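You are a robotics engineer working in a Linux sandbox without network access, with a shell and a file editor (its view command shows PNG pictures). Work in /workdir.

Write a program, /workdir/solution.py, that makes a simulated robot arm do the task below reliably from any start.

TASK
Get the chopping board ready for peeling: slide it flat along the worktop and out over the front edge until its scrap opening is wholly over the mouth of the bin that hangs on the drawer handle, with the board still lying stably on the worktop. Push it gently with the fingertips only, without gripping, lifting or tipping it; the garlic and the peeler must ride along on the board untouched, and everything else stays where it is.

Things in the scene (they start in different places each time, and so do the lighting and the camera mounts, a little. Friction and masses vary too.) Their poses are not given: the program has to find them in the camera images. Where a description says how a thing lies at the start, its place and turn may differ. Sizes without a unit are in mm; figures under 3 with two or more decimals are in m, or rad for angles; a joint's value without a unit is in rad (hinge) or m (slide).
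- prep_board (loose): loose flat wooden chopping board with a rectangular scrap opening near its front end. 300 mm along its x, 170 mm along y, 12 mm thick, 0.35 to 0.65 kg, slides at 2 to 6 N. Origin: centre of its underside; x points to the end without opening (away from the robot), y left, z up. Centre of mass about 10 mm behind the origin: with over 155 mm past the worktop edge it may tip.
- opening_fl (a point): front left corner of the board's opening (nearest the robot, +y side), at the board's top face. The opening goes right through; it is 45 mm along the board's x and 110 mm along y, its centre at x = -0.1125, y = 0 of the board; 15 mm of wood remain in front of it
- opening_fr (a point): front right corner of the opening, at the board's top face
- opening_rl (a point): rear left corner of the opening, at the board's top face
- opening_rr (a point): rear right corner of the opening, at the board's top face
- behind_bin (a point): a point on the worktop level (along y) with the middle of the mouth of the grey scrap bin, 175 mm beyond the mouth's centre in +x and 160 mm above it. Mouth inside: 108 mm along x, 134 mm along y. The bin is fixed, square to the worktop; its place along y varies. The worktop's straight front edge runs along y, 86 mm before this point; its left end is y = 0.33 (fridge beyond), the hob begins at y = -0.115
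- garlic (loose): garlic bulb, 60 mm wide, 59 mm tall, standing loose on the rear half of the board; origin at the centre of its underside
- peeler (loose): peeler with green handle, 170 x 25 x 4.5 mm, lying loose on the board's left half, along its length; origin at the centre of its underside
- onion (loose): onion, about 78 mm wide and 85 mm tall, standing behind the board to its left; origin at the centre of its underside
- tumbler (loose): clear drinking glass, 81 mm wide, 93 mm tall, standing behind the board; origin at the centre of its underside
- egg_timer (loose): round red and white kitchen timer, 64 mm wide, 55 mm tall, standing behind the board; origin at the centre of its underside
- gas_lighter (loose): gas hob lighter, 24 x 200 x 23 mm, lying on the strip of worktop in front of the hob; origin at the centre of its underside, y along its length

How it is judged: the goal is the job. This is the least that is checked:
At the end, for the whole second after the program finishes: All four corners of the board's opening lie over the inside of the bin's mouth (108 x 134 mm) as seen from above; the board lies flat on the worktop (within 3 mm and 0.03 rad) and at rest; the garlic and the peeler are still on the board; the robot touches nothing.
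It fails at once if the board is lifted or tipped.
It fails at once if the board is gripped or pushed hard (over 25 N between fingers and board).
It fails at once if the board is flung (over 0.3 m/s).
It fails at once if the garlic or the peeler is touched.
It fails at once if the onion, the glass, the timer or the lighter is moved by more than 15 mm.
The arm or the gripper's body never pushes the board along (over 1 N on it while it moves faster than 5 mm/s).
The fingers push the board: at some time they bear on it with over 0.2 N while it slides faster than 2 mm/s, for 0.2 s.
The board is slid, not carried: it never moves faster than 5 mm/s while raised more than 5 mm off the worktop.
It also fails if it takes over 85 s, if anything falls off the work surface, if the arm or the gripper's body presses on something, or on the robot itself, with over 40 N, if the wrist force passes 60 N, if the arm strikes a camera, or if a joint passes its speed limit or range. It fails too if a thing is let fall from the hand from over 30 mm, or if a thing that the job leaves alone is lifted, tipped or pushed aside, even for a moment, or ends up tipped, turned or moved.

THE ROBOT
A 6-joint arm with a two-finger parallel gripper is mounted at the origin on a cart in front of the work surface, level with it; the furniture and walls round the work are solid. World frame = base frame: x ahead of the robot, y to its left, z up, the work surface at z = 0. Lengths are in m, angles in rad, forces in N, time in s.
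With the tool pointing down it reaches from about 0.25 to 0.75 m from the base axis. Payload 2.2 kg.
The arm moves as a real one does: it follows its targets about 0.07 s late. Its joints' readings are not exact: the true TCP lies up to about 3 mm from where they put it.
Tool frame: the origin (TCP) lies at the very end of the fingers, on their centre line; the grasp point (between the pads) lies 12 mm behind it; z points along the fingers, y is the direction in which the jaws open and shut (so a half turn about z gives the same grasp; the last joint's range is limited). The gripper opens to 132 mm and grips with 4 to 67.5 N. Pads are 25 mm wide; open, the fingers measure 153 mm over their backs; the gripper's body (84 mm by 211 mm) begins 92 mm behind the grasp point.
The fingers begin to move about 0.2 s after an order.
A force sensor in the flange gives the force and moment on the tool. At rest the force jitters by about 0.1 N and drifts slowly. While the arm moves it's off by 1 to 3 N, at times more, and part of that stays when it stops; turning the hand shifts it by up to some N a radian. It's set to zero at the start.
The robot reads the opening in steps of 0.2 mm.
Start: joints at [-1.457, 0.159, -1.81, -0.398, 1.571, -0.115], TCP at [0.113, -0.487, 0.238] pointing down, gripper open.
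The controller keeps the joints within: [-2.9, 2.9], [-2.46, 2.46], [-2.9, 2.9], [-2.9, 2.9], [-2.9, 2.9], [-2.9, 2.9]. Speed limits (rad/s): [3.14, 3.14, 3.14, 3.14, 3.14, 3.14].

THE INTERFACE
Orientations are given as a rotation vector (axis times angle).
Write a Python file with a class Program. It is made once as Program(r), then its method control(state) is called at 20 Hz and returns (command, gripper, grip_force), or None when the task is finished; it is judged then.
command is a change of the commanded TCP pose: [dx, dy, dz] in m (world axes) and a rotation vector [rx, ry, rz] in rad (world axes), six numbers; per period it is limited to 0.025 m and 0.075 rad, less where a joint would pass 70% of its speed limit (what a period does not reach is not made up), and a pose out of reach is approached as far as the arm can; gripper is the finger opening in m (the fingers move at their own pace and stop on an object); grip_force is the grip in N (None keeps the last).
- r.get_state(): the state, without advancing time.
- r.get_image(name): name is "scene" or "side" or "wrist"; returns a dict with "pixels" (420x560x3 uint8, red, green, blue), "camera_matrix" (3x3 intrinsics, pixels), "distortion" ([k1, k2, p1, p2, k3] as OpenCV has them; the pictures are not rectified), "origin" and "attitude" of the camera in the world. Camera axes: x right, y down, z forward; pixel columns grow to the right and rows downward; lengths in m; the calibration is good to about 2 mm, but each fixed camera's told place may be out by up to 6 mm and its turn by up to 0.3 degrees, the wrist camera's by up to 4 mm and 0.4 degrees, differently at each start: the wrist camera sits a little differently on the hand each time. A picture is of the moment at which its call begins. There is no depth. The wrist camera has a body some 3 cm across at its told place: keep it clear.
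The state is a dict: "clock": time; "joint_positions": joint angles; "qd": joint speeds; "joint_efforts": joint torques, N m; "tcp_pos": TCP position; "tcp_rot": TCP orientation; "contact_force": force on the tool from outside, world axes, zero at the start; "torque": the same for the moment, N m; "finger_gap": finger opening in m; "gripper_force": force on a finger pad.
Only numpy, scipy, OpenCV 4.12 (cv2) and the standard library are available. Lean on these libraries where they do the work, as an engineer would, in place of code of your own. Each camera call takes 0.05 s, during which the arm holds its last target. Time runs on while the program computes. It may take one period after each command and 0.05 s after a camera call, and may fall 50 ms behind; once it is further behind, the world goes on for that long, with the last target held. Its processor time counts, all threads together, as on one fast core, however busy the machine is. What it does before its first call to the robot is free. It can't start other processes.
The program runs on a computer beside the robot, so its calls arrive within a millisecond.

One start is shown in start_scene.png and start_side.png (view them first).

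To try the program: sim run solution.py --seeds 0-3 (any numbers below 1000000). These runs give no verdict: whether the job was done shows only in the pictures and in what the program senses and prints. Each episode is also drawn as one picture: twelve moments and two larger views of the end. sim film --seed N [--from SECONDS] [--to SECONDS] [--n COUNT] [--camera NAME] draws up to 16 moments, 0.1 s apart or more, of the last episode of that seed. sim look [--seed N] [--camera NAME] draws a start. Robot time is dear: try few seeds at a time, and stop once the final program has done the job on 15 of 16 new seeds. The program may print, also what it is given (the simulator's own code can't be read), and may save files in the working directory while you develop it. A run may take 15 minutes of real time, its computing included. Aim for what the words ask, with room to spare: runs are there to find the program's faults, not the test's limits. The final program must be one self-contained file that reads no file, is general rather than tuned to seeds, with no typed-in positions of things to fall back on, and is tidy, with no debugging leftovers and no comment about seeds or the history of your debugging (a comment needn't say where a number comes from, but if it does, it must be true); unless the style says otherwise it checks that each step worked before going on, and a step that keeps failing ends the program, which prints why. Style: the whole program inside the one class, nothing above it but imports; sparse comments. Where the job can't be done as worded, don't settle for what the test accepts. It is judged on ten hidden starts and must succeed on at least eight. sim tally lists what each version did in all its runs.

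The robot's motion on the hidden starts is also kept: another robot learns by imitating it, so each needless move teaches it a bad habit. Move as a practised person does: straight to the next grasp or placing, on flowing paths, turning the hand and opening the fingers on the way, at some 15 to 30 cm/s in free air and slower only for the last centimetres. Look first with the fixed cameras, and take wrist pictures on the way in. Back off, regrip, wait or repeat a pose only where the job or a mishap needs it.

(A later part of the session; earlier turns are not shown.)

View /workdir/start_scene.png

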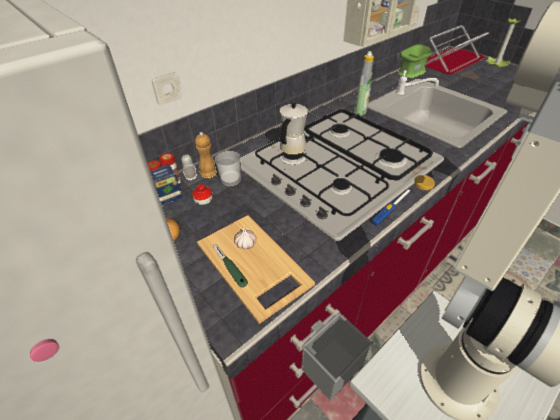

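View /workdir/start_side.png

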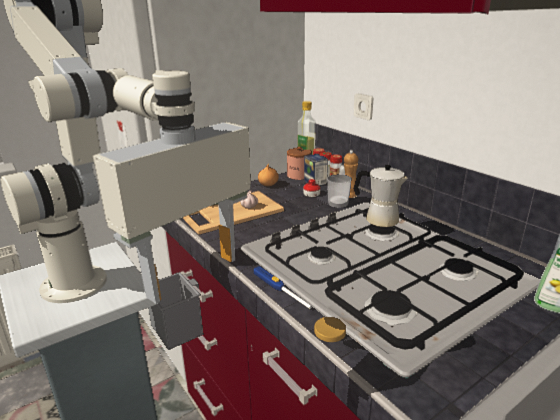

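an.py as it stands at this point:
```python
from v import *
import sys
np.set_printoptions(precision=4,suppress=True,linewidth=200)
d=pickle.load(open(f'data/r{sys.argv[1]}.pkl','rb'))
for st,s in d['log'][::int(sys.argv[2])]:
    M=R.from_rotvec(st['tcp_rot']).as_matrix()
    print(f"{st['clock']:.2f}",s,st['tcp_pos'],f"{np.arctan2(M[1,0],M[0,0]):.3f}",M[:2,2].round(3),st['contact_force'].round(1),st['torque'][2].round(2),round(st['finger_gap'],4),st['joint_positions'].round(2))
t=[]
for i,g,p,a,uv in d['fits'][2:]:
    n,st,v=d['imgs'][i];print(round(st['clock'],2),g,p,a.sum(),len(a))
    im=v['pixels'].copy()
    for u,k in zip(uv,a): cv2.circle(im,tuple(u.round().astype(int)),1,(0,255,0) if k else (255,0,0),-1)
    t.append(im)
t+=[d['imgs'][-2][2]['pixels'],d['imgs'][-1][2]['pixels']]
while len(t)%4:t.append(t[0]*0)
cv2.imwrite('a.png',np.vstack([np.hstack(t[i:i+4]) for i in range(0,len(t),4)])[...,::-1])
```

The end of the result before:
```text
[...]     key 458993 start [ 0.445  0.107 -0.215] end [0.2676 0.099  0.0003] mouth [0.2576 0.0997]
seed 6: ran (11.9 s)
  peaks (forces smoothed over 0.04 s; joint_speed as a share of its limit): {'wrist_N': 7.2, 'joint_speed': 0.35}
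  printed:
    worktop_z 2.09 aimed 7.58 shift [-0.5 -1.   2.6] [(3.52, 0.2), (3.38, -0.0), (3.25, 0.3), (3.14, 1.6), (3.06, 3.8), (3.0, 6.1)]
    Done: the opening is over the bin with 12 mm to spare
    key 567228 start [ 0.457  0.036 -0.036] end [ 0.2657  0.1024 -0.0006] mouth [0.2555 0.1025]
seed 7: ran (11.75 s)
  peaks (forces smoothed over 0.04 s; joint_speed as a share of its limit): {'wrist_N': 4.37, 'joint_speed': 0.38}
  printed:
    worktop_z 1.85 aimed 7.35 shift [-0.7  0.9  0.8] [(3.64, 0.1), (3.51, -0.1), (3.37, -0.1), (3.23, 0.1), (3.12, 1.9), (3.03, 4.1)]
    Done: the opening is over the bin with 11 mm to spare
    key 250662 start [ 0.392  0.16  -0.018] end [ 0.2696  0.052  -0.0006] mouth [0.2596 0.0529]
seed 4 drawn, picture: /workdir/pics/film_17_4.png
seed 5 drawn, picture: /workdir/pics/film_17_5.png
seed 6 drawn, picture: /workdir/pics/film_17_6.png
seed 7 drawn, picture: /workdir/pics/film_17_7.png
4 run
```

```bash
cd /workdir; python3 an.py 567228 2 | tail -52; python3 an.py 250662 1 | tail -95
```

View /workdir/a.png

View /workdir/pics/film_17_7.png

```text
5.95 [ 0.4533  0.0361 -0.025   0.0017  0.16  ] [0.4535 0.0356 0.0031] -0.025 [-0.157  0.004] [-8.3 -1.1  4.7] -0.15 0.0749 [-0.05  0.59 -2.13 -0.99  1.57 -0.02]
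6.05 [ 0.4533  0.0361 -0.025   0.0076  0.16  ] [0.4535 0.0356 0.003 ] -0.025 [-0.157  0.004] [-10.3  -1.3   7.7] -0.15 0.0749 [-0.05  0.59 -2.13 -0.99  1.57 -0.02]
6.15 [ 0.4533  0.0361 -0.025   0.0076  0.16  ] [0.4521 0.0357 0.005 ] -0.025 [-0.161  0.004] [-6.6 -1.2  1.2] -0.13 0.0749 [-0.05  0.58 -2.13 -0.98  1.57 -0.02]
6.25 [ 0.4533  0.0361 -0.025   0.0076  0.16  ] [0.4519 0.0357 0.0059] -0.025 [-0.161  0.004] [-6.2 -1.5  1. ] -0.12 0.0749 [-0.05  0.58 -2.13 -0.98  1.57 -0.02]
6.35 [ 0.4533  0.0361 -0.025   0.0076  0.16  ] [0.4518 0.0357 0.0063] -0.025 [-0.161  0.004] [-6.1 -1.3  0.6] -0.13 0.0749 [-0.05  0.58 -2.13 -0.98  1.57 -0.02]
6.45 [0.4533 0.0361 0.025  0.0076 0.16  ] [0.4519 0.0356 0.0069] -0.023 [-0.16   0.003] [-6.6 -2.1  0.5] -0.15 0.0749 [-0.05  0.58 -2.13 -0.97  1.57 -0.02]
6.55 [0.4533 0.0361 0.075  0.0076 0.16  ] [0.4519 0.0355 0.0073] 0.018 [-0.16  -0.003] [-6.8 -2.4  0.8] -0.13 0.0749 [-0.04  0.58 -2.13 -0.97  1.56 -0.06]
6.65 [0.4522 0.0365 0.1251 0.0076 0.16  ] [0.4516 0.0357 0.0073] 0.067 [-0.16  -0.011] [-7.3 -2.3 -0.1] -0.15 0.0749 [-0.04  0.58 -2.13 -0.97  1.55 -0.1 ]
6.75 [0.45   0.0373 0.159  0.0076 0.16  ] [0.4514 0.036  0.0074] 0.117 [-0.16  -0.019] [-6.8 -1.5 -0.1] -0.15 0.0749 [-0.03  0.58 -2.13 -0.97  1.55 -0.15]
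6.85 [0.4468 0.0384 0.1736 0.0076 0.16  ] [0.4506 0.0367 0.008 ] 0.153 [-0.159 -0.024] [-6.4 -2.1  1. ] -0.18 0.0749 [-0.03  0.57 -2.13 -0.98  1.54 -0.18]
6.95 [0.4424 0.04   0.1802 0.0076 0.16  ] [0.4479 0.0377 0.0083] 0.171 [-0.156 -0.027] [-5.2 -2.6  0.2] -0.18 0.0749 [-0.03  0.57 -2.14 -0.99  1.54 -0.19]
7.05 [0.4369 0.0419 0.1834 0.0076 0.16  ] [0.4432 0.0392 0.0083] 0.179 [-0.156 -0.028] [-5.8 -2.4 -0.1] -0.21 0.0749 [-0.02  0.56 -2.16 -1.    1.54 -0.2 ]
7.15 [0.4302 0.0443 0.1854 0.0076 0.16  ] [0.4377 0.041  0.0083] 0.183 [-0.155 -0.029] [-5.1 -3.4 -0.3] -0.19 0.0749 [-0.02  0.56 -2.18 -1.01  1.54 -0.2 ]
7.25 [0.4224 0.047  0.1869 0.0076 0.16  ] [0.4311 0.0433 0.0084] 0.188 [-0.155 -0.03 ] [-5.5 -2.9 -1.2] -0.17 0.0749 [-0.01  0.55 -2.2  -1.02  1.54 -0.2 ]
7.35 [0.4135 0.0502 0.1883 0.0076 0.16  ] [0.4235 0.0458 0.0084] 0.188 [-0.155 -0.031] [-5.7 -3.   0.1] -0.18 0.0749 [-0.01  0.54 -2.23 -1.04  1.54 -0.19]
7.45 [0.3988 0.0557 0.1907 0.0076 0.16  ] [0.4146 0.0487 0.0085] 0.189 [-0.154 -0.032] [-4.9 -3.2 -0.4] -0.18 0.0749 [-0.    0.53 -2.26 -1.06  1.54 -0.19]
7.60 [0.3887 0.0595 0.1925 0.0076 0.16  ] [0.4013 0.0538 0.0087] 0.191 [-0.153 -0.032] [-4.6 -4.  -1. ] -0.17 0.0749 [ 0.01  0.51 -2.3  -1.09  1.54 -0.18]
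7.70 [0.3791 0.063  0.194  0.0076 0.16  ] [0.3902 0.058  0.0086] 0.193 [-0.154 -0.032] [-5.4 -2.3  1.1] -0.18 0.0749 [ 0.02  0.5  -2.34 -1.11  1.54 -0.17]
7.80 [0.3695 0.0664 0.1953 0.0076 0.16  ] [0.3804 0.0617 0.0086] 0.195 [-0.154 -0.032] [-5.6 -3.2  0.2] -0.17 0.0749 [ 0.03  0.49 -2.37 -1.13  1.54 -0.16]
7.90 [0.36   0.0698 0.1966 0.0076 0.16  ] [0.3709 0.0651 0.0086] 0.196 [-0.154 -0.032] [-5.5 -3.6  0.4] -0.18 0.0749 [ 0.04  0.48 -2.4  -1.15  1.54 -0.15]
8.00 [0.3506 0.0731 0.1979 0.0076 0.16  ] [0.3614 0.0686 0.0086] 0.197 [-0.154 -0.032] [-4.9 -3.6 -0.7] -0.17 0.0749 [ 0.05  0.47 -2.43 -1.17  1.55 -0.15]
8.10 [0.3388 0.0773 0.1995 0.0076 0.16  ] [0.3519 0.0721 0.0086] 0.198 [-0.154 -0.032] [-6.1 -4.2 -0.3] -0.2 0.0749 [ 0.06  0.46 -2.46 -1.19  1.55 -0.14]
8.25 [0.3273 0.0816 0.2098 0.0076 0.16  ] [0.3372 0.077  0.0083] 0.201 [-0.156 -0.032] [-5.1 -3.5 -1.2] -0.16 0.0749 [ 0.07  0.45 -2.5  -1.22  1.55 -0.13]
8.35 [0.318  0.085  0.2147 0.0076 0.16  ] [0.3292 0.0805 0.0086] 0.208 [-0.153 -0.033] [-5.6 -4.   0.2] -0.22 0.0749 [ 0.09  0.45 -2.53 -1.24  1.55 -0.12]
8.45 [0.3087 0.0884 0.2175 0.0076 0.16  ] [0.3192 0.0841 0.0085] 0.214 [-0.154 -0.034] [-5.8 -2.8  0.1] -0.2 0.0749 [ 0.1   0.44 -2.55 -1.27  1.55 -0.11]
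8.55 [0.3001 0.0915 0.2193 0.0076 0.16  ] [0.3099 0.0875 0.0085] 0.217 [-0.153 -0.034] [-5.9 -3.2  0.5] -0.22 0.0749 [ 0.11  0.43 -2.58 -1.29  1.55 -0.11]
8.65 [0.2923 0.0942 0.2206 0.0076 0.16  ] [0.301  0.0906 0.0085] 0.219 [-0.153 -0.035] [-5.3 -3.1  0.7] -0.22 0.0749 [ 0.12  0.43 -2.61 -1.31  1.56 -0.1 ]
8.75 [0.2826 0.0978 0.222  0.0076 0.16  ] [0.2931 0.0935 0.0085] 0.221 [-0.153 -0.035] [-5.4 -3.5  0.3] -0.2 0.0749 [ 0.13  0.43 -2.63 -1.33  1.56 -0.09]
8.90 [0.2772 0.0997 0.2227 0.0076 0.16  ] [0.2839 0.0968 0.0085] 0.222 [-0.153 -0.035] [-5.  -3.8 -0.6] -0.2 0.0749 [ 0.15  0.42 -2.66 -1.35  1.56 -0.07]
9.00 [0.2728 0.1014 0.2233 0.0076 0.16  ] [0.2778 0.0991 0.0084] 0.223 [-0.153 -0.035] [-5.5 -2.5  0.7] -0.2 0.0749 [ 0.16  0.42 -2.67 -1.37  1.56 -0.07]
9.10 [0.2694 0.1026 0.2238 0.0076 0.16  ] [0.2733 0.1007 0.0085] 0.224 [-0.153 -0.035] [-5.6 -3.2 -0.2] -0.19 0.0749 [ 0.16  0.42 -2.69 -1.38  1.56 -0.06]
9.20 [0.2668 0.1035 0.2241 0.0076 0.16  ] [0.2697 0.102  0.0085] 0.224 [-0.153 -0.035] [-5.7 -3.8  0.2] -0.2 0.0749 [ 0.17  0.42 -2.7  -1.39  1.56 -0.05]
9.30 [0.2653 0.1041 0.2244 0.0076 0.16  ] [0.2671 0.103  0.0084] 0.224 [-0.153 -0.035] [-5.2 -3.6  0. ] -0.19 0.0749 [ 0.17  0.42 -2.7  -1.39  1.56 -0.05]
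9.40 [0.2646 0.1043 0.2245 0.0076 0.16  ] [0.2654 0.1036 0.0084] 0.225 [-0.153 -0.035] [-5.2 -3.8 -0.4] -0.19 0.0749 [ 0.18  0.42 -2.71 -1.4   1.56 -0.05]
9.55 [0.2647 0.1041 0.2089 0.0077 0.16  ] [0.2646 0.1039 0.0084] 0.224 [-0.153 -0.035] [-5.8 -3.5 -0.1] -0.18 0.0749 [ 0.18  0.42 -2.71 -1.4   1.56 -0.04]
9.65 [0.2649 0.1037 0.1706 0.0088 0.16  ] [0.2645 0.1045 0.0085] 0.213 [-0.153 -0.033] [-6.5 -2.5  0.3] -0.14 0.0749 [ 0.18  0.42 -2.71 -1.4   1.57 -0.03]
9.75 [0.2651 0.1033 0.1295 0.0137 0.16  ] [0.2652 0.1054 0.0098] 0.182 [-0.151 -0.027] [-6.6 -3.1  0.4] -0.17 0.0749 [ 0.18  0.41 -2.71 -1.4   1.57 -0.01]
9.85 [0.2653 0.103  0.1068 0.0225 0.16  ] [0.2628 0.1047 0.013 ] 0.143 [-0.157 -0.023] [-7.  -2.  -0.3] -0.16 0.0749 [ 0.17  0.39 -2.71 -1.37  1.58  0.03]
9.95 [0.2653 0.1029 0.0962 0.034  0.16  ] [0.2602 0.104  0.0201] 0.118 [-0.163 -0.019] [-7.5 -2.9 -1. ] -0.14 0.0749 [ 0.17  0.34 -2.71 -1.31  1.58  0.05]
10.05 [0.2654 0.1029 0.0918 0.048  0.16  ] [0.2605 0.1039 0.0312] 0.105 [-0.163 -0.017] [-6.7 -2.   0.9] -0.16 0.0749 [ 0.17  0.27 -2.69 -1.22  1.58  0.06]
10.15 [0.2654 0.1028 0.0906 0.0637 0.16  ] [0.2607 0.1039 0.0446] 0.100 [-0.163 -0.017] [-5.8 -2.3  1.1] -0.18 0.0749 [ 0.16  0.19 -2.67 -1.12  1.58  0.06]
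10.25 [0.2654 0.1028 0.0904 0.0747 0.16  ] [0.2611 0.104  0.0601] 0.098 [-0.161 -0.016] [-6.6 -2.2  1.3] -0.14 0.0749 [ 0.16  0.11 -2.64 -1.02  1.58  0.07]
10.35 [0.2654 0.1028 0.0904 0.0796 0.16  ] [0.2627 0.1043 0.0732] 0.098 [-0.155 -0.015] [-7.2 -1.4  0.7] -0.16 0.0749 [ 0.16  0.04 -2.62 -0.93  1.58  0.07]
10.45 [0.2654 0.1028 0.0904 0.08   0.16  ] [0.2631 0.1044 0.0796] 0.098 [-0.154 -0.015] [-6.8 -1.6  1.1] -0.15 0.0749 [ 0.16  0.01 -2.61 -0.9   1.58  0.07]
2.4 [ 0.4573  0.0361 -0.0364  0.    ] [ 0.4527  0.0357 -0.0247  0.0035] 137 213
2.9 [ 0.4527  0.0357 -0.0247  0.0035] [ 0.4533  0.0361 -0.025   0.0026] 120 205
4.0 [ 0.4533  0.0361 -0.025   0.0026] [ 0.4533  0.0361 -0.0252  0.0021] 105 205
7.45 [ 0.4146  0.0487 -0.019   0.0021] [ 0.4162  0.0475 -0.0203  0.002 ] 108 205
8.15 [ 0.3487  0.0725 -0.0111  0.002 ] [ 0.3482  0.0722 -0.0262  0.0019] 105 205
8.75 [ 0.2942  0.0919 -0.0039  0.0019] [ 0.2941  0.0917 -0.0038  0.0018] 107 205
9.45 [0.2659 0.1019 0.0001 0.0018] [0.2659 0.1019 0.001  0.0016] 108 205
10.45 [0.2659 0.1019 0.001  0.0016] [ 0.2657  0.1024 -0.0006  0.002 ] 120 205
5.80 [ 0.4002  0.1588 -0.0045  0.0027  0.16  ] [0.4003 0.1583 0.0039] -0.005 [-0.157  0.   ] [-3.   1.5  0.3] 0.04 0.0749 [ 0.22  0.56 -2.22 -1.06  1.61  0.22]
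5.85 [ 0.4002  0.1588 -0.0045  0.0025  0.16  ] [0.4003 0.1583 0.0038] -0.005 [-0.157  0.   ] [-3.2  1.5  0.7] 0.02 0.0749 [ 0.22  0.56 -2.22 -1.06  1.61  0.22]
5.90 [ 0.4002  0.1588 -0.0045  0.0024  0.16  ] [0.4004 0.1583 0.0036] -0.005 [-0.157  0.   ] [-3.1  1.6  0.4] 0.03 0.0749 [ 0.22  0.56 -2.22 -1.06  1.61  0.22]
5.95 [ 0.4002  0.1588 -0.0045  0.0022  0.16  ] [0.4004 0.1583 0.0035] -0.005 [-0.157  0.   ] [-3.4  1.6  0.2] 0.04 0.0749 [ 0.22  0.56 -2.22 -1.06  1.61  0.22]
6.00 [ 0.4002  0.1588 -0.0045  0.0021  0.16  ] [0.4004 0.1583 0.0034] -0.005 [-0.157  0.   ] [-2.9  1.5  0.2] 0.05 0.0749 [ 0.22  0.56 -2.22 -1.06  1.61  0.22]
6.05 [ 0.4002  0.1588 -0.0045  0.0019  0.16  ] [0.4005 0.1583 0.0032] -0.005 [-0.157  0.   ] [-3.   1.6  0.3] 0.03 0.0749 [ 0.22  0.56 -2.22 -1.06  1.61  0.22]
6.10 [ 0.4002  0.1588 -0.0045  0.0018  0.16  ] [0.4005 0.1584 0.0031] -0.005 [-0.157  0.001] [-4.2  0.8  2.1] 0.06 0.0749 [ 0.22  0.56 -2.22 -1.06  1.61  0.22]
6.15 [ 0.4002  0.1588 -0.0045  0.0073  0.16  ] [0.4005 0.1584 0.003 ] -0.005 [-0.157  0.001] [-4.2  0.8  4.3] 0.1 0.0749 [ 0.22  0.56 -2.22 -1.06  1.61  0.22]
6.20 [ 0.4002  0.1588 -0.0045  0.0073  0.16  ] [0.4005 0.1584 0.003 ] -0.005 [-0.157  0.001] [-3.9  0.7  4.9] 0.1 0.0749 [ 0.22  0.56 -2.22 -1.06  1.61  0.22]
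6.25 [ 0.4002  0.1588 -0.0045  0.0073  0.16  ] [0.3995 0.1582 0.0038] -0.005 [-0.159  0.   ] [-3.8  2.3  0.3] 0.03 0.0749 [ 0.22  0.56 -2.22 -1.05  1.61  0.22]
6.30 [ 0.4002  0.1588 -0.0045  0.0073  0.16  ] [0.3988 0.158  0.0051] -0.005 [-0.161 -0.   ] [-4.1  1.5  0.9] 0.04 0.0749 [ 0.22  0.55 -2.22 -1.05  1.61  0.22]
6.35 [ 0.4002  0.1588 -0.0045  0.0073  0.16  ] [0.3989 0.158  0.0058] -0.005 [-0.161 -0.   ] [-2.9  1.4  0.7] 0.04 0.0749 [ 0.22  0.55 -2.22 -1.04  1.61  0.22]
6.40 [ 0.4002  0.1588 -0.0045  0.0073  0.16  ] [0.3988 0.158  0.006 ] -0.005 [-0.161 -0.   ] [-3.1  1.6  0.3] 0.04 0.0749 [ 0.22  0.55 -2.22 -1.04  1.61  0.22]
6.45 [ 0.4002  0.1588 -0.0045  0.0073  0.16  ] [0.3987 0.158  0.0062] -0.005 [-0.161 -0.   ] [-3.1  1.6  0.3] 0.05 0.0749 [ 0.22  0.55 -2.22 -1.04  1.61  0.22]
6.50 [ 0.4002  0.1588 -0.0045  0.0073  0.16  ] [0.3987 0.158  0.0064] -0.005 [-0.161 -0.   ] [-3.   1.3  0.5] 0.04 0.0749 [ 0.22  0.55 -2.22 -1.04  1.61  0.22]
6.55 [ 0.4003  0.1588 -0.0295  0.0073  0.16  ] [0.3987 0.158  0.0066] -0.005 [-0.161 -0.   ] [-2.9  1.6  0.4] 0.02 0.0749 [ 0.22  0.55 -2.22 -1.04  1.61  0.22]
6.60 [ 0.4003  0.1588 -0.0545  0.0073  0.16  ] [0.3988 0.1581 0.0069] -0.006 [-0.16  0.  ] [-2.9  0.8  0.6] 0.06 0.0749 [ 0.22  0.55 -2.22 -1.04  1.61  0.23]
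6.65 [ 0.4003  0.1588 -0.0795  0.0073  0.16  ] [0.3988 0.1588 0.0071] -0.023 [-0.16   0.003] [-2.   1.6  0.9] 0.02 0.0749 [ 0.22  0.54 -2.22 -1.04  1.61  0.24]
6.70 [ 0.4003  0.1588 -0.1045  0.0073  0.16  ] [0.3987 0.1596 0.0073] -0.044 [-0.161  0.006] [-3.3  1.1 -0. ] 0.04 0.0749 [ 0.22  0.54 -2.22 -1.04  1.61  0.26]
6.75 [ 0.3999  0.1585 -0.1295  0.0073  0.16  ] [0.3985 0.1605 0.0074] -0.066 [-0.161  0.009] [-3.6  0.4 -0.1] 0.05 0.0749 [ 0.22  0.54 -2.22 -1.04  1.62  0.28]
6.80 [ 0.3994  0.1581 -0.1545  0.0073  0.16  ] [0.3986 0.1612 0.0076] -0.089 [-0.161  0.013] [-2.9  0.9  0.4] 0.04 0.0749 [ 0.22  0.54 -2.22 -1.04  1.62  0.31]
6.85 [ 0.3987  0.1575 -0.175   0.0073  0.16  ] [0.3988 0.1614 0.0078] -0.113 [-0.16   0.017] [-2.2  0.9  0.2] 0.01 0.0749 [ 0.22  0.54 -2.23 -1.05  1.62  0.33]
6.90 [ 0.3977  0.1567 -0.1882  0.0073  0.16  ] [0.3984 0.1612 0.0078] -0.137 [-0.159  0.021] [-2.6  1.6 -0. ] 0.03 0.0749 [ 0.22  0.54 -2.23 -1.05  1.63  0.35]
6.95 [ 0.3965  0.1557 -0.1969  0.0073  0.16  ] [0.3976 0.1607 0.0078] -0.158 [-0.159  0.024] [-3.1  1.5  0.2] 0.03 0.0749 [ 0.22  0.54 -2.23 -1.05  1.63  0.37]
7.00 [ 0.3951  0.1546 -0.2024  0.0073  0.16  ] [0.3968 0.1599 0.0078] -0.174 [-0.158  0.027] [-1.2  2.3 -0.7] 0.04 0.0749 [ 0.21  0.54 -2.24 -1.06  1.63  0.38]
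7.05 [ 0.3934  0.1532 -0.206   0.0073  0.16  ] [0.396  0.1587 0.0079] -0.185 [-0.157  0.029] [-2.2  2.5 -0. ] 0.05 0.0749 [ 0.21  0.54 -2.25 -1.07  1.63  0.39]
7.10 [ 0.3914  0.1516 -0.2083  0.0073  0.16  ] [0.3948 0.1571 0.008 ] -0.193 [-0.156  0.03 ] [-1.7  2.4 -0. ] 0.03 0.0749 [ 0.21  0.54 -2.25 -1.07  1.63  0.39]
7.15 [ 0.3893  0.1499 -0.2098  0.0073  0.16  ] [0.3933 0.1553 0.008 ] -0.199 [-0.155  0.031] [-2.2  1.7 -0. ] 0.05 0.0749 [ 0.2   0.53 -2.26 -1.08  1.63  0.4 ]
7.20 [ 0.3869  0.148  -0.2107  0.0073  0.16  ] [0.3915 0.1533 0.0081] -0.203 [-0.155  0.031] [-1.7  1.9 -0.2] 0.04 0.0749 [ 0.2   0.53 -2.27 -1.08  1.63  0.4 ]
7.25 [ 0.3843  0.1458 -0.2113  0.0073  0.16  ] [0.3895 0.1512 0.0081] -0.207 [-0.155  0.032] [-1.7  1.9 -0.4] 0.07 0.0749 [ 0.19  0.53 -2.28 -1.09  1.63  0.4 ]
7.30 [ 0.3815  0.1435 -0.2116  0.0073  0.16  ] [0.3871 0.1491 0.0081] -0.211 [-0.155  0.033] [-1.2  2.5 -0.1] 0.1 0.0749 [ 0.19  0.52 -2.29 -1.09  1.63  0.4 ]
7.35 [ 0.3784  0.141  -0.2118  0.0073  0.16  ] [0.3846 0.1468 0.0081] -0.212 [-0.155  0.033] [-0.6  2.9 -1. ] 0.04 0.0749 [ 0.19  0.52 -2.3  -1.1   1.63  0.39]
7.40 [ 0.3751  0.1384 -0.2118  0.0073  0.16  ] [0.3819 0.1445 0.0081] -0.212 [-0.155  0.034] [-1.4  2.4 -1.8] 0.08 0.0749 [ 0.18  0.52 -2.31 -1.11  1.63  0.39]
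7.45 [ 0.3715  0.1355 -0.2118  0.0073  0.16  ] [0.3789 0.142  0.0082] -0.212 [-0.155  0.035] [-1.6  1.9 -1.4] 0.08 0.0749 [ 0.18  0.51 -2.32 -1.12  1.63  0.38]
7.50 [ 0.3658  0.1309 -0.2117  0.0073  0.16  ] [0.3757 0.1392 0.0082] -0.212 [-0.155  0.035] [-2.2  2.1 -1.3] 0.08 0.0749 [ 0.17  0.51 -2.34 -1.13  1.63  0.38]
7.55 [ 0.3596  0.1261 -0.2182  0.0073  0.16  ] [0.3722 0.1361 0.0082] -0.212 [-0.154  0.034] [-1.3  2.2 -1. ] 0.06 0.0749 [ 0.17  0.5  -2.35 -1.14  1.63  0.37]
7.65 [ 0.3555  0.1229 -0.2225  0.0073  0.16  ] [0.3643 0.1301 0.008 ] -0.214 [-0.156  0.034] [-1.4  3.3 -1.3] 0.04 0.0749 [ 0.16  0.49 -2.38 -1.15  1.63  0.36]
7.70 [ 0.3515  0.1197 -0.2252  0.0073  0.16  ] [0.3616 0.1274 0.0084] -0.217 [-0.153  0.035] [-0.2  3.2 -1.8] 0.15 0.0749 [ 0.15  0.49 -2.4  -1.17  1.63  0.36]
7.75 [ 0.3475  0.1166 -0.227   0.0073  0.16  ] [0.3571 0.1238 0.0084] -0.221 [-0.153  0.036] [-1.5  2.1 -0.2] 0.08 0.0749 [ 0.14  0.48 -2.41 -1.18  1.63  0.36]
7.80 [ 0.3436  0.1134 -0.228   0.0073  0.16  ] [0.3528 0.1205 0.0084] -0.225 [-0.153  0.036] [-1.2  2.5  1.3] 0.09 0.0749 [ 0.14  0.48 -2.43 -1.19  1.63  0.36]
7.85 [ 0.3397  0.1103 -0.2287  0.0073  0.16  ] [0.3487 0.1173 0.0084] -0.227 [-0.153  0.036] [-0.8  2.7 -0.2] 0.08 0.0749 [ 0.13  0.47 -2.45 -1.2   1.63  0.35]
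7.90 [ 0.3358  0.1071 -0.229   0.0073  0.16  ] [0.3448 0.1141 0.0084] -0.228 [-0.153  0.037] [-1.5  2.6 -0.3] 0.08 0.0749 [ 0.12  0.47 -2.46 -1.21  1.63  0.35]
7.95 [ 0.3319  0.104  -0.2292  0.0073  0.16  ] [0.3409 0.111  0.0085] -0.229 [-0.153  0.037] [-1.7  2.3  0.3] 0.09 0.0749 [ 0.11  0.46 -2.48 -1.22  1.62  0.34]
8.00 [ 0.328   0.1008 -0.2293  0.0073  0.16  ] [0.337  0.1078 0.0084] -0.230 [-0.153  0.037] [-1.9  1.8  0.9] 0.09 0.0749 [ 0.11  0.46 -2.49 -1.23  1.62  0.33]
8.05 [ 0.3221  0.0961 -0.2292  0.0073  0.16  ] [0.3331 0.1047 0.0085] -0.230 [-0.153  0.037] [-2.1  2.5  0.5] 0.08 0.0749 [ 0.1   0.46 -2.51 -1.25  1.62  0.33]
8.10 [ 0.3164  0.0913 -0.2298  0.0073  0.16  ] [0.3292 0.1015 0.0085] -0.230 [-0.152  0.037] [-1.5  3.4 -0.4] 0.06 0.0749 [ 0.09  0.45 -2.52 -1.26  1.62  0.32]
8.20 [ 0.3126  0.0881 -0.2302  0.0073  0.16  ] [0.3209 0.0954 0.0082] -0.231 [-0.154  0.036] [-2.2  2.9 -0.5] 0.02 0.0749 [ 0.08  0.44 -2.55 -1.28  1.62  0.31]
8.25 [ 0.3087  0.085  -0.2304  0.0073  0.16  ] [0.3185 0.0925 0.0085] -0.229 [-0.152  0.037] [-0.6  2.  -1.3] 0.12 0.0749 [ 0.07  0.44 -2.57 -1.29  1.62  0.3 ]
8.30 [ 0.3049  0.0819 -0.2305  0.0073  0.16  ] [0.3144 0.089  0.0085] -0.230 [-0.152  0.037] [-1.7  1.8 -0.8] 0.07 0.0749 [ 0.06  0.44 -2.58 -1.3   1.62  0.29]
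8.35 [ 0.3013  0.0789 -0.2305  0.0073  0.16  ] [0.31   0.0857 0.0084] -0.231 [-0.153  0.037] [-0.4  1.5 -1.6] 0.06 0.0749 [ 0.05  0.44 -2.6  -1.31  1.62  0.28]
8.40 [ 0.2978  0.0761 -0.2305  0.0073  0.16  ] [0.3062 0.0825 0.0084] -0.231 [-0.153  0.037] [-2.1  2.4 -0.6] 0.11 0.0749 [ 0.05  0.43 -2.61 -1.33  1.61  0.27]
8.45 [ 0.2946  0.0735 -0.2304  0.0073  0.16  ] [0.3025 0.0795 0.0084] -0.231 [-0.153  0.036] [-1.4  2.7 -0.3] 0.09 0.0749 [ 0.04  0.43 -2.63 -1.34  1.61  0.26]
8.50 [ 0.2915  0.071  -0.2304  0.0073  0.16  ] [0.2989 0.0765 0.0084] -0.231 [-0.153  0.036] [-1.8  2.3  0. ] 0.09 0.0749 [ 0.03  0.43 -2.64 -1.35  1.61  0.26]
8.55 [ 0.2887  0.0686 -0.2303  0.0073  0.16  ] [0.2956 0.0738 0.0084] -0.231 [-0.153  0.036] [-1.7  2.5  0.4] 0.09 0.0749 [ 0.02  0.43 -2.66 -1.36  1.61  0.25]
8.60 [ 0.2847  0.0655 -0.2302  0.0073  0.16  ] [0.2925 0.0712 0.0084] -0.231 [-0.153  0.036] [-1.6  2.3  1. ] 0.09 0.0749 [ 0.01  0.43 -2.67 -1.37  1.61  0.24]
8.65 [ 0.2812  0.0626 -0.2301  0.0073  0.16  ] [0.2895 0.0688 0.0084] -0.230 [-0.153  0.036] [-0.7  3.1  0.2] 0.09 0.0749 [ 0.01  0.42 -2.68 -1.38  1.61  0.23]
8.75 [ 0.2791  0.0608 -0.2301  0.0073  0.16  ] [0.2838 0.0646 0.0081] -0.231 [-0.154  0.036] [-2.   2.3  0.7] 0.03 0.0749 [-0.01  0.42 -2.7  -1.4   1.61  0.22]
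8.80 [ 0.2771  0.0593 -0.2301  0.0073  0.16  ] [0.2824 0.0628 0.0083] -0.230 [-0.153  0.036] [-1.2  2.2 -0.6] 0.1 0.0749 [-0.01  0.42 -2.71 -1.4   1.61  0.22]
8.85 [ 0.2754  0.0579 -0.23    0.0073  0.16  ] [0.28   0.0608 0.0083] -0.230 [-0.153  0.036] [-1.2  2.3 -0.2] 0.08 0.0749 [-0.02  0.42 -2.72 -1.41  1.6   0.21]
8.90 [ 0.2739  0.0567 -0.23    0.0073  0.16  ] [0.2776 0.0591 0.0082] -0.230 [-0.153  0.036] [-1.8  1.8  0.5] 0.07 0.0749 [-0.02  0.42 -2.72 -1.42  1.6   0.2 ]
8.95 [ 0.2726  0.0556 -0.2299  0.0073  0.16  ] [0.2758 0.0577 0.0082] -0.230 [-0.153  0.036] [-1.5  2.1  0.9] 0.1 0.0749 [-0.03  0.42 -2.73 -1.43  1.6   0.2 ]
9.00 [ 0.2715  0.0547 -0.2299  0.0073  0.16  ] [0.2743 0.0564 0.0082] -0.230 [-0.153  0.036] [-1.4  2.8  0.2] 0.1 0.0749 [-0.03  0.42 -2.74 -1.43  1.6   0.2 ]
9.05 [ 0.2706  0.0539 -0.2299  0.0073  0.16  ] [0.2729 0.0553 0.0083] -0.230 [-0.153  0.036] [-1.3  2.5 -0.1] 0.09 0.0749 [-0.04  0.42 -2.74 -1.44  1.6   0.19]
9.10 [ 0.2698  0.0533 -0.2299  0.0073  0.16  ] [0.2718 0.0543 0.0083] -0.230 [-0.153  0.036] [-1.3  2.  -1.1] 0.09 0.0749 [-0.04  0.42 -2.75 -1.44  1.6   0.19]
9.15 [ 0.2693  0.0529 -0.2298  0.0073  0.16  ] [0.2708 0.0536 0.0083] -0.230 [-0.153  0.036] [-1.1  1.9 -0.5] 0.09 0.0749 [-0.04  0.42 -2.75 -1.45  1.6   0.19]
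9.20 [ 0.2689  0.0526 -0.2298  0.0073  0.16  ] [0.27   0.0529 0.0083] -0.230 [-0.153  0.036] [-1.5  2.2 -0.7] 0.08 0.0749 [-0.04  0.42 -2.75 -1.45  1.6   0.18]
9.25 [ 0.2688  0.0525 -0.2298  0.0073  0.16  ] [0.2694 0.0525 0.0083] -0.230 [-0.153  0.036] [-1.8  2.1 -1.1] 0.07 0.0749 [-0.05  0.42 -2.76 -1.45  1.6   0.18]
9.30 [ 0.2688  0.0525 -0.2249  0.0074  0.16  ] [0.2691 0.0521 0.0084] -0.230 [-0.153  0.036] [-2.   1.9 -0.7] 0.09 0.0749 [-0.05  0.42 -2.76 -1.45  1.6   0.18]
9.40 [ 0.2688  0.0525 -0.2141  0.0074  0.16  ] [0.2688 0.0519 0.0084] -0.229 [-0.153  0.036] [-2.1  2.1 -0.9] 0.06 0.0749 [-0.05  0.42 -2.76 -1.45  1.6   0.18]
9.45 [ 0.2689  0.0525 -0.1972  0.0077  0.16  ] [0.2688 0.0518 0.0084] -0.226 [-0.153  0.035] [-2.8  2.  -0.1] 0.03 0.0749 [-0.05  0.42 -2.76 -1.45  1.6   0.18]
9.50 [ 0.269   0.0525 -0.1754  0.0085  0.16  ] [0.2688 0.0514 0.0084] -0.218 [-0.153  0.033] [-2.8  1.3  0.3] 0.04 0.0749 [-0.05  0.42 -2.76 -1.45  1.6   0.17]
9.55 [ 0.2691  0.0525 -0.1522  0.0103  0.16  ] [0.2689 0.0508 0.0086] -0.204 [-0.152  0.031] [-1.3  2.4  0.6] 0.03 0.0749 [-0.05  0.42 -2.76 -1.45  1.59  0.16]
9.60 [ 0.2692  0.0525 -0.1328  0.0134  0.16  ] [0.2679 0.0503 0.0089] -0.187 [-0.155  0.029] [-2.3  2.7  0.5] 0.02 0.0749 [-0.05  0.42 -2.76 -1.45  1.59  0.14]
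9.65 [ 0.2693  0.0525 -0.1188  0.0173  0.16  ] [0.2663 0.0501 0.0097] -0.166 [-0.16   0.026] [-3.   1.6 -0.6] 0.02 0.0749 [-0.04  0.41 -2.76 -1.43  1.59  0.12]
9.70 [ 0.2694  0.0525 -0.1091  0.0221  0.16  ] [0.2656 0.05   0.0118] -0.147 [-0.163  0.023] [-2.8  1.7 -0.7] 0.04 0.0749 [-0.04  0.39 -2.75 -1.41  1.59  0.1 ]
9.75 [ 0.2694  0.0525 -0.1024  0.0275  0.16  ] [0.2656 0.0499 0.0153] -0.132 [-0.163  0.02 ] [-2.3  1.7 -1.2] 0.04 0.0749 [-0.04  0.36 -2.75 -1.38  1.58  0.09]
9.80 [ 0.2694  0.0525 -0.098   0.0336  0.16  ] [0.2658 0.0499 0.0197] -0.121 [-0.163  0.019] [-3.   1.6 -0.9] 0.04 0.0749 [-0.04  0.33 -2.74 -1.34  1.58  0.08]
9.85 [ 0.2694  0.0525 -0.0951  0.0403  0.16  ] [0.2659 0.0499 0.0248] -0.113 [-0.163  0.017] [-1.9  2.1 -0.7] 0.01 0.0749 [-0.04  0.3  -2.73 -1.3   1.58  0.07]
9.90 [ 0.2694  0.0525 -0.0934  0.0476  0.16  ] [0.266  0.0499 0.0307] -0.108 [-0.163  0.017] [-2.   0.8 -0.7] 0.02 0.0749 [-0.04  0.26 -2.72 -1.25  1.58  0.07]
9.95 [ 0.2694  0.0524 -0.0924  0.0556  0.16  ] [0.266  0.0499 0.0371] -0.104 [-0.163  0.016] [-2.3  0.7  0.2] 0.05 0.0749 [-0.04  0.22 -2.71 -1.2   1.58  0.07]
10.00 [ 0.2694  0.0524 -0.092   0.0634  0.16  ] [0.266  0.0499 0.0441] -0.102 [-0.163  0.016] [-2.2  2.3 -0.5] 0.04 0.0749 [-0.04  0.17 -2.7  -1.14  1.58  0.06]
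10.05 [ 0.2694  0.0524 -0.0919  0.0697  0.16  ] [0.2661 0.0498 0.0517] -0.101 [-0.163  0.016] [-2.9  1.7 -1.1] 0.04 0.0749 [-0.04  0.13 -2.69 -1.08  1.58  0.06]
10.10 [ 0.2694  0.0524 -0.0919  0.0745  0.16  ] [0.2666 0.0498 0.0596] -0.100 [-0.162  0.015] [-3.2  1.7 -0.3] 0.04 0.0749 [-0.04  0.09 -2.67 -1.02  1.58  0.06]
10.15 [ 0.2694  0.0524 -0.0918  0.0778  0.16  ] [0.2674 0.0498 0.067 ] -0.100 [-0.158  0.015] [-3.1  0.9  0. ] 0.03 0.0749 [-0.04  0.05 -2.66 -0.98  1.58  0.06]
10.20 [ 0.2694  0.0524 -0.0918  0.0796  0.16  ] [0.2682 0.0498 0.0729] -0.100 [-0.156  0.015] [-3.2  1.3  0. ] 0.04 0.0749 [-0.04  0.02 -2.65 -0.94  1.58  0.06]
10.25 [ 0.2694  0.0524 -0.0918  0.08    0.16  ] [0.2686 0.0498 0.0771] -0.100 [-0.154  0.015] [-2.8  2.1  0.5] 0.02 0.0749 [-0.04 -0.   -2.64 -0.91  1.58  0.06]
10.30 [ 0.2694  0.0524 -0.0918  0.08    0.16  ] [0.2687 0.0498 0.0795] -0.099 [-0.154  0.015] [-2.8  1.9  0.9] 0.04 0.0749 [-0.04 -0.01 -2.63 -0.9   1.58  0.06]
2.65 [ 0.3922  0.1604 -0.0184  0.    ] [ 0.3993  0.1583 -0.0032  0.0031] 122 213
3.15 [ 0.3993  0.1583 -0.0032  0.0031] [ 0.4002  0.1588 -0.0045  0.0023] 118 205
4.25 [ 0.4002  0.1588 -0.0045  0.0023] [ 0.4003  0.1588 -0.0047  0.0019] 108 205
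7.55 [ 0.3722  0.1361 -0.0041  0.0019] [0.3732 0.1363 0.0153 0.0018] 108 205
8.1 [ 0.3301  0.1016 -0.0023  0.0018] [0.3298 0.1017 0.     0.0017] 110 205
8.65 [ 0.2902  0.069  -0.0008  0.0017] [ 0.2903  0.0692 -0.0005  0.0015] 110 205
9.3 [ 0.2699  0.0526 -0.0003  0.0015] [0.2699 0.0524 0.0001 0.0013] 107 205
10.3 [0.2699 0.0524 0.0001 0.0013] [ 0.2696  0.052  -0.0006  0.0018] 122 205
```

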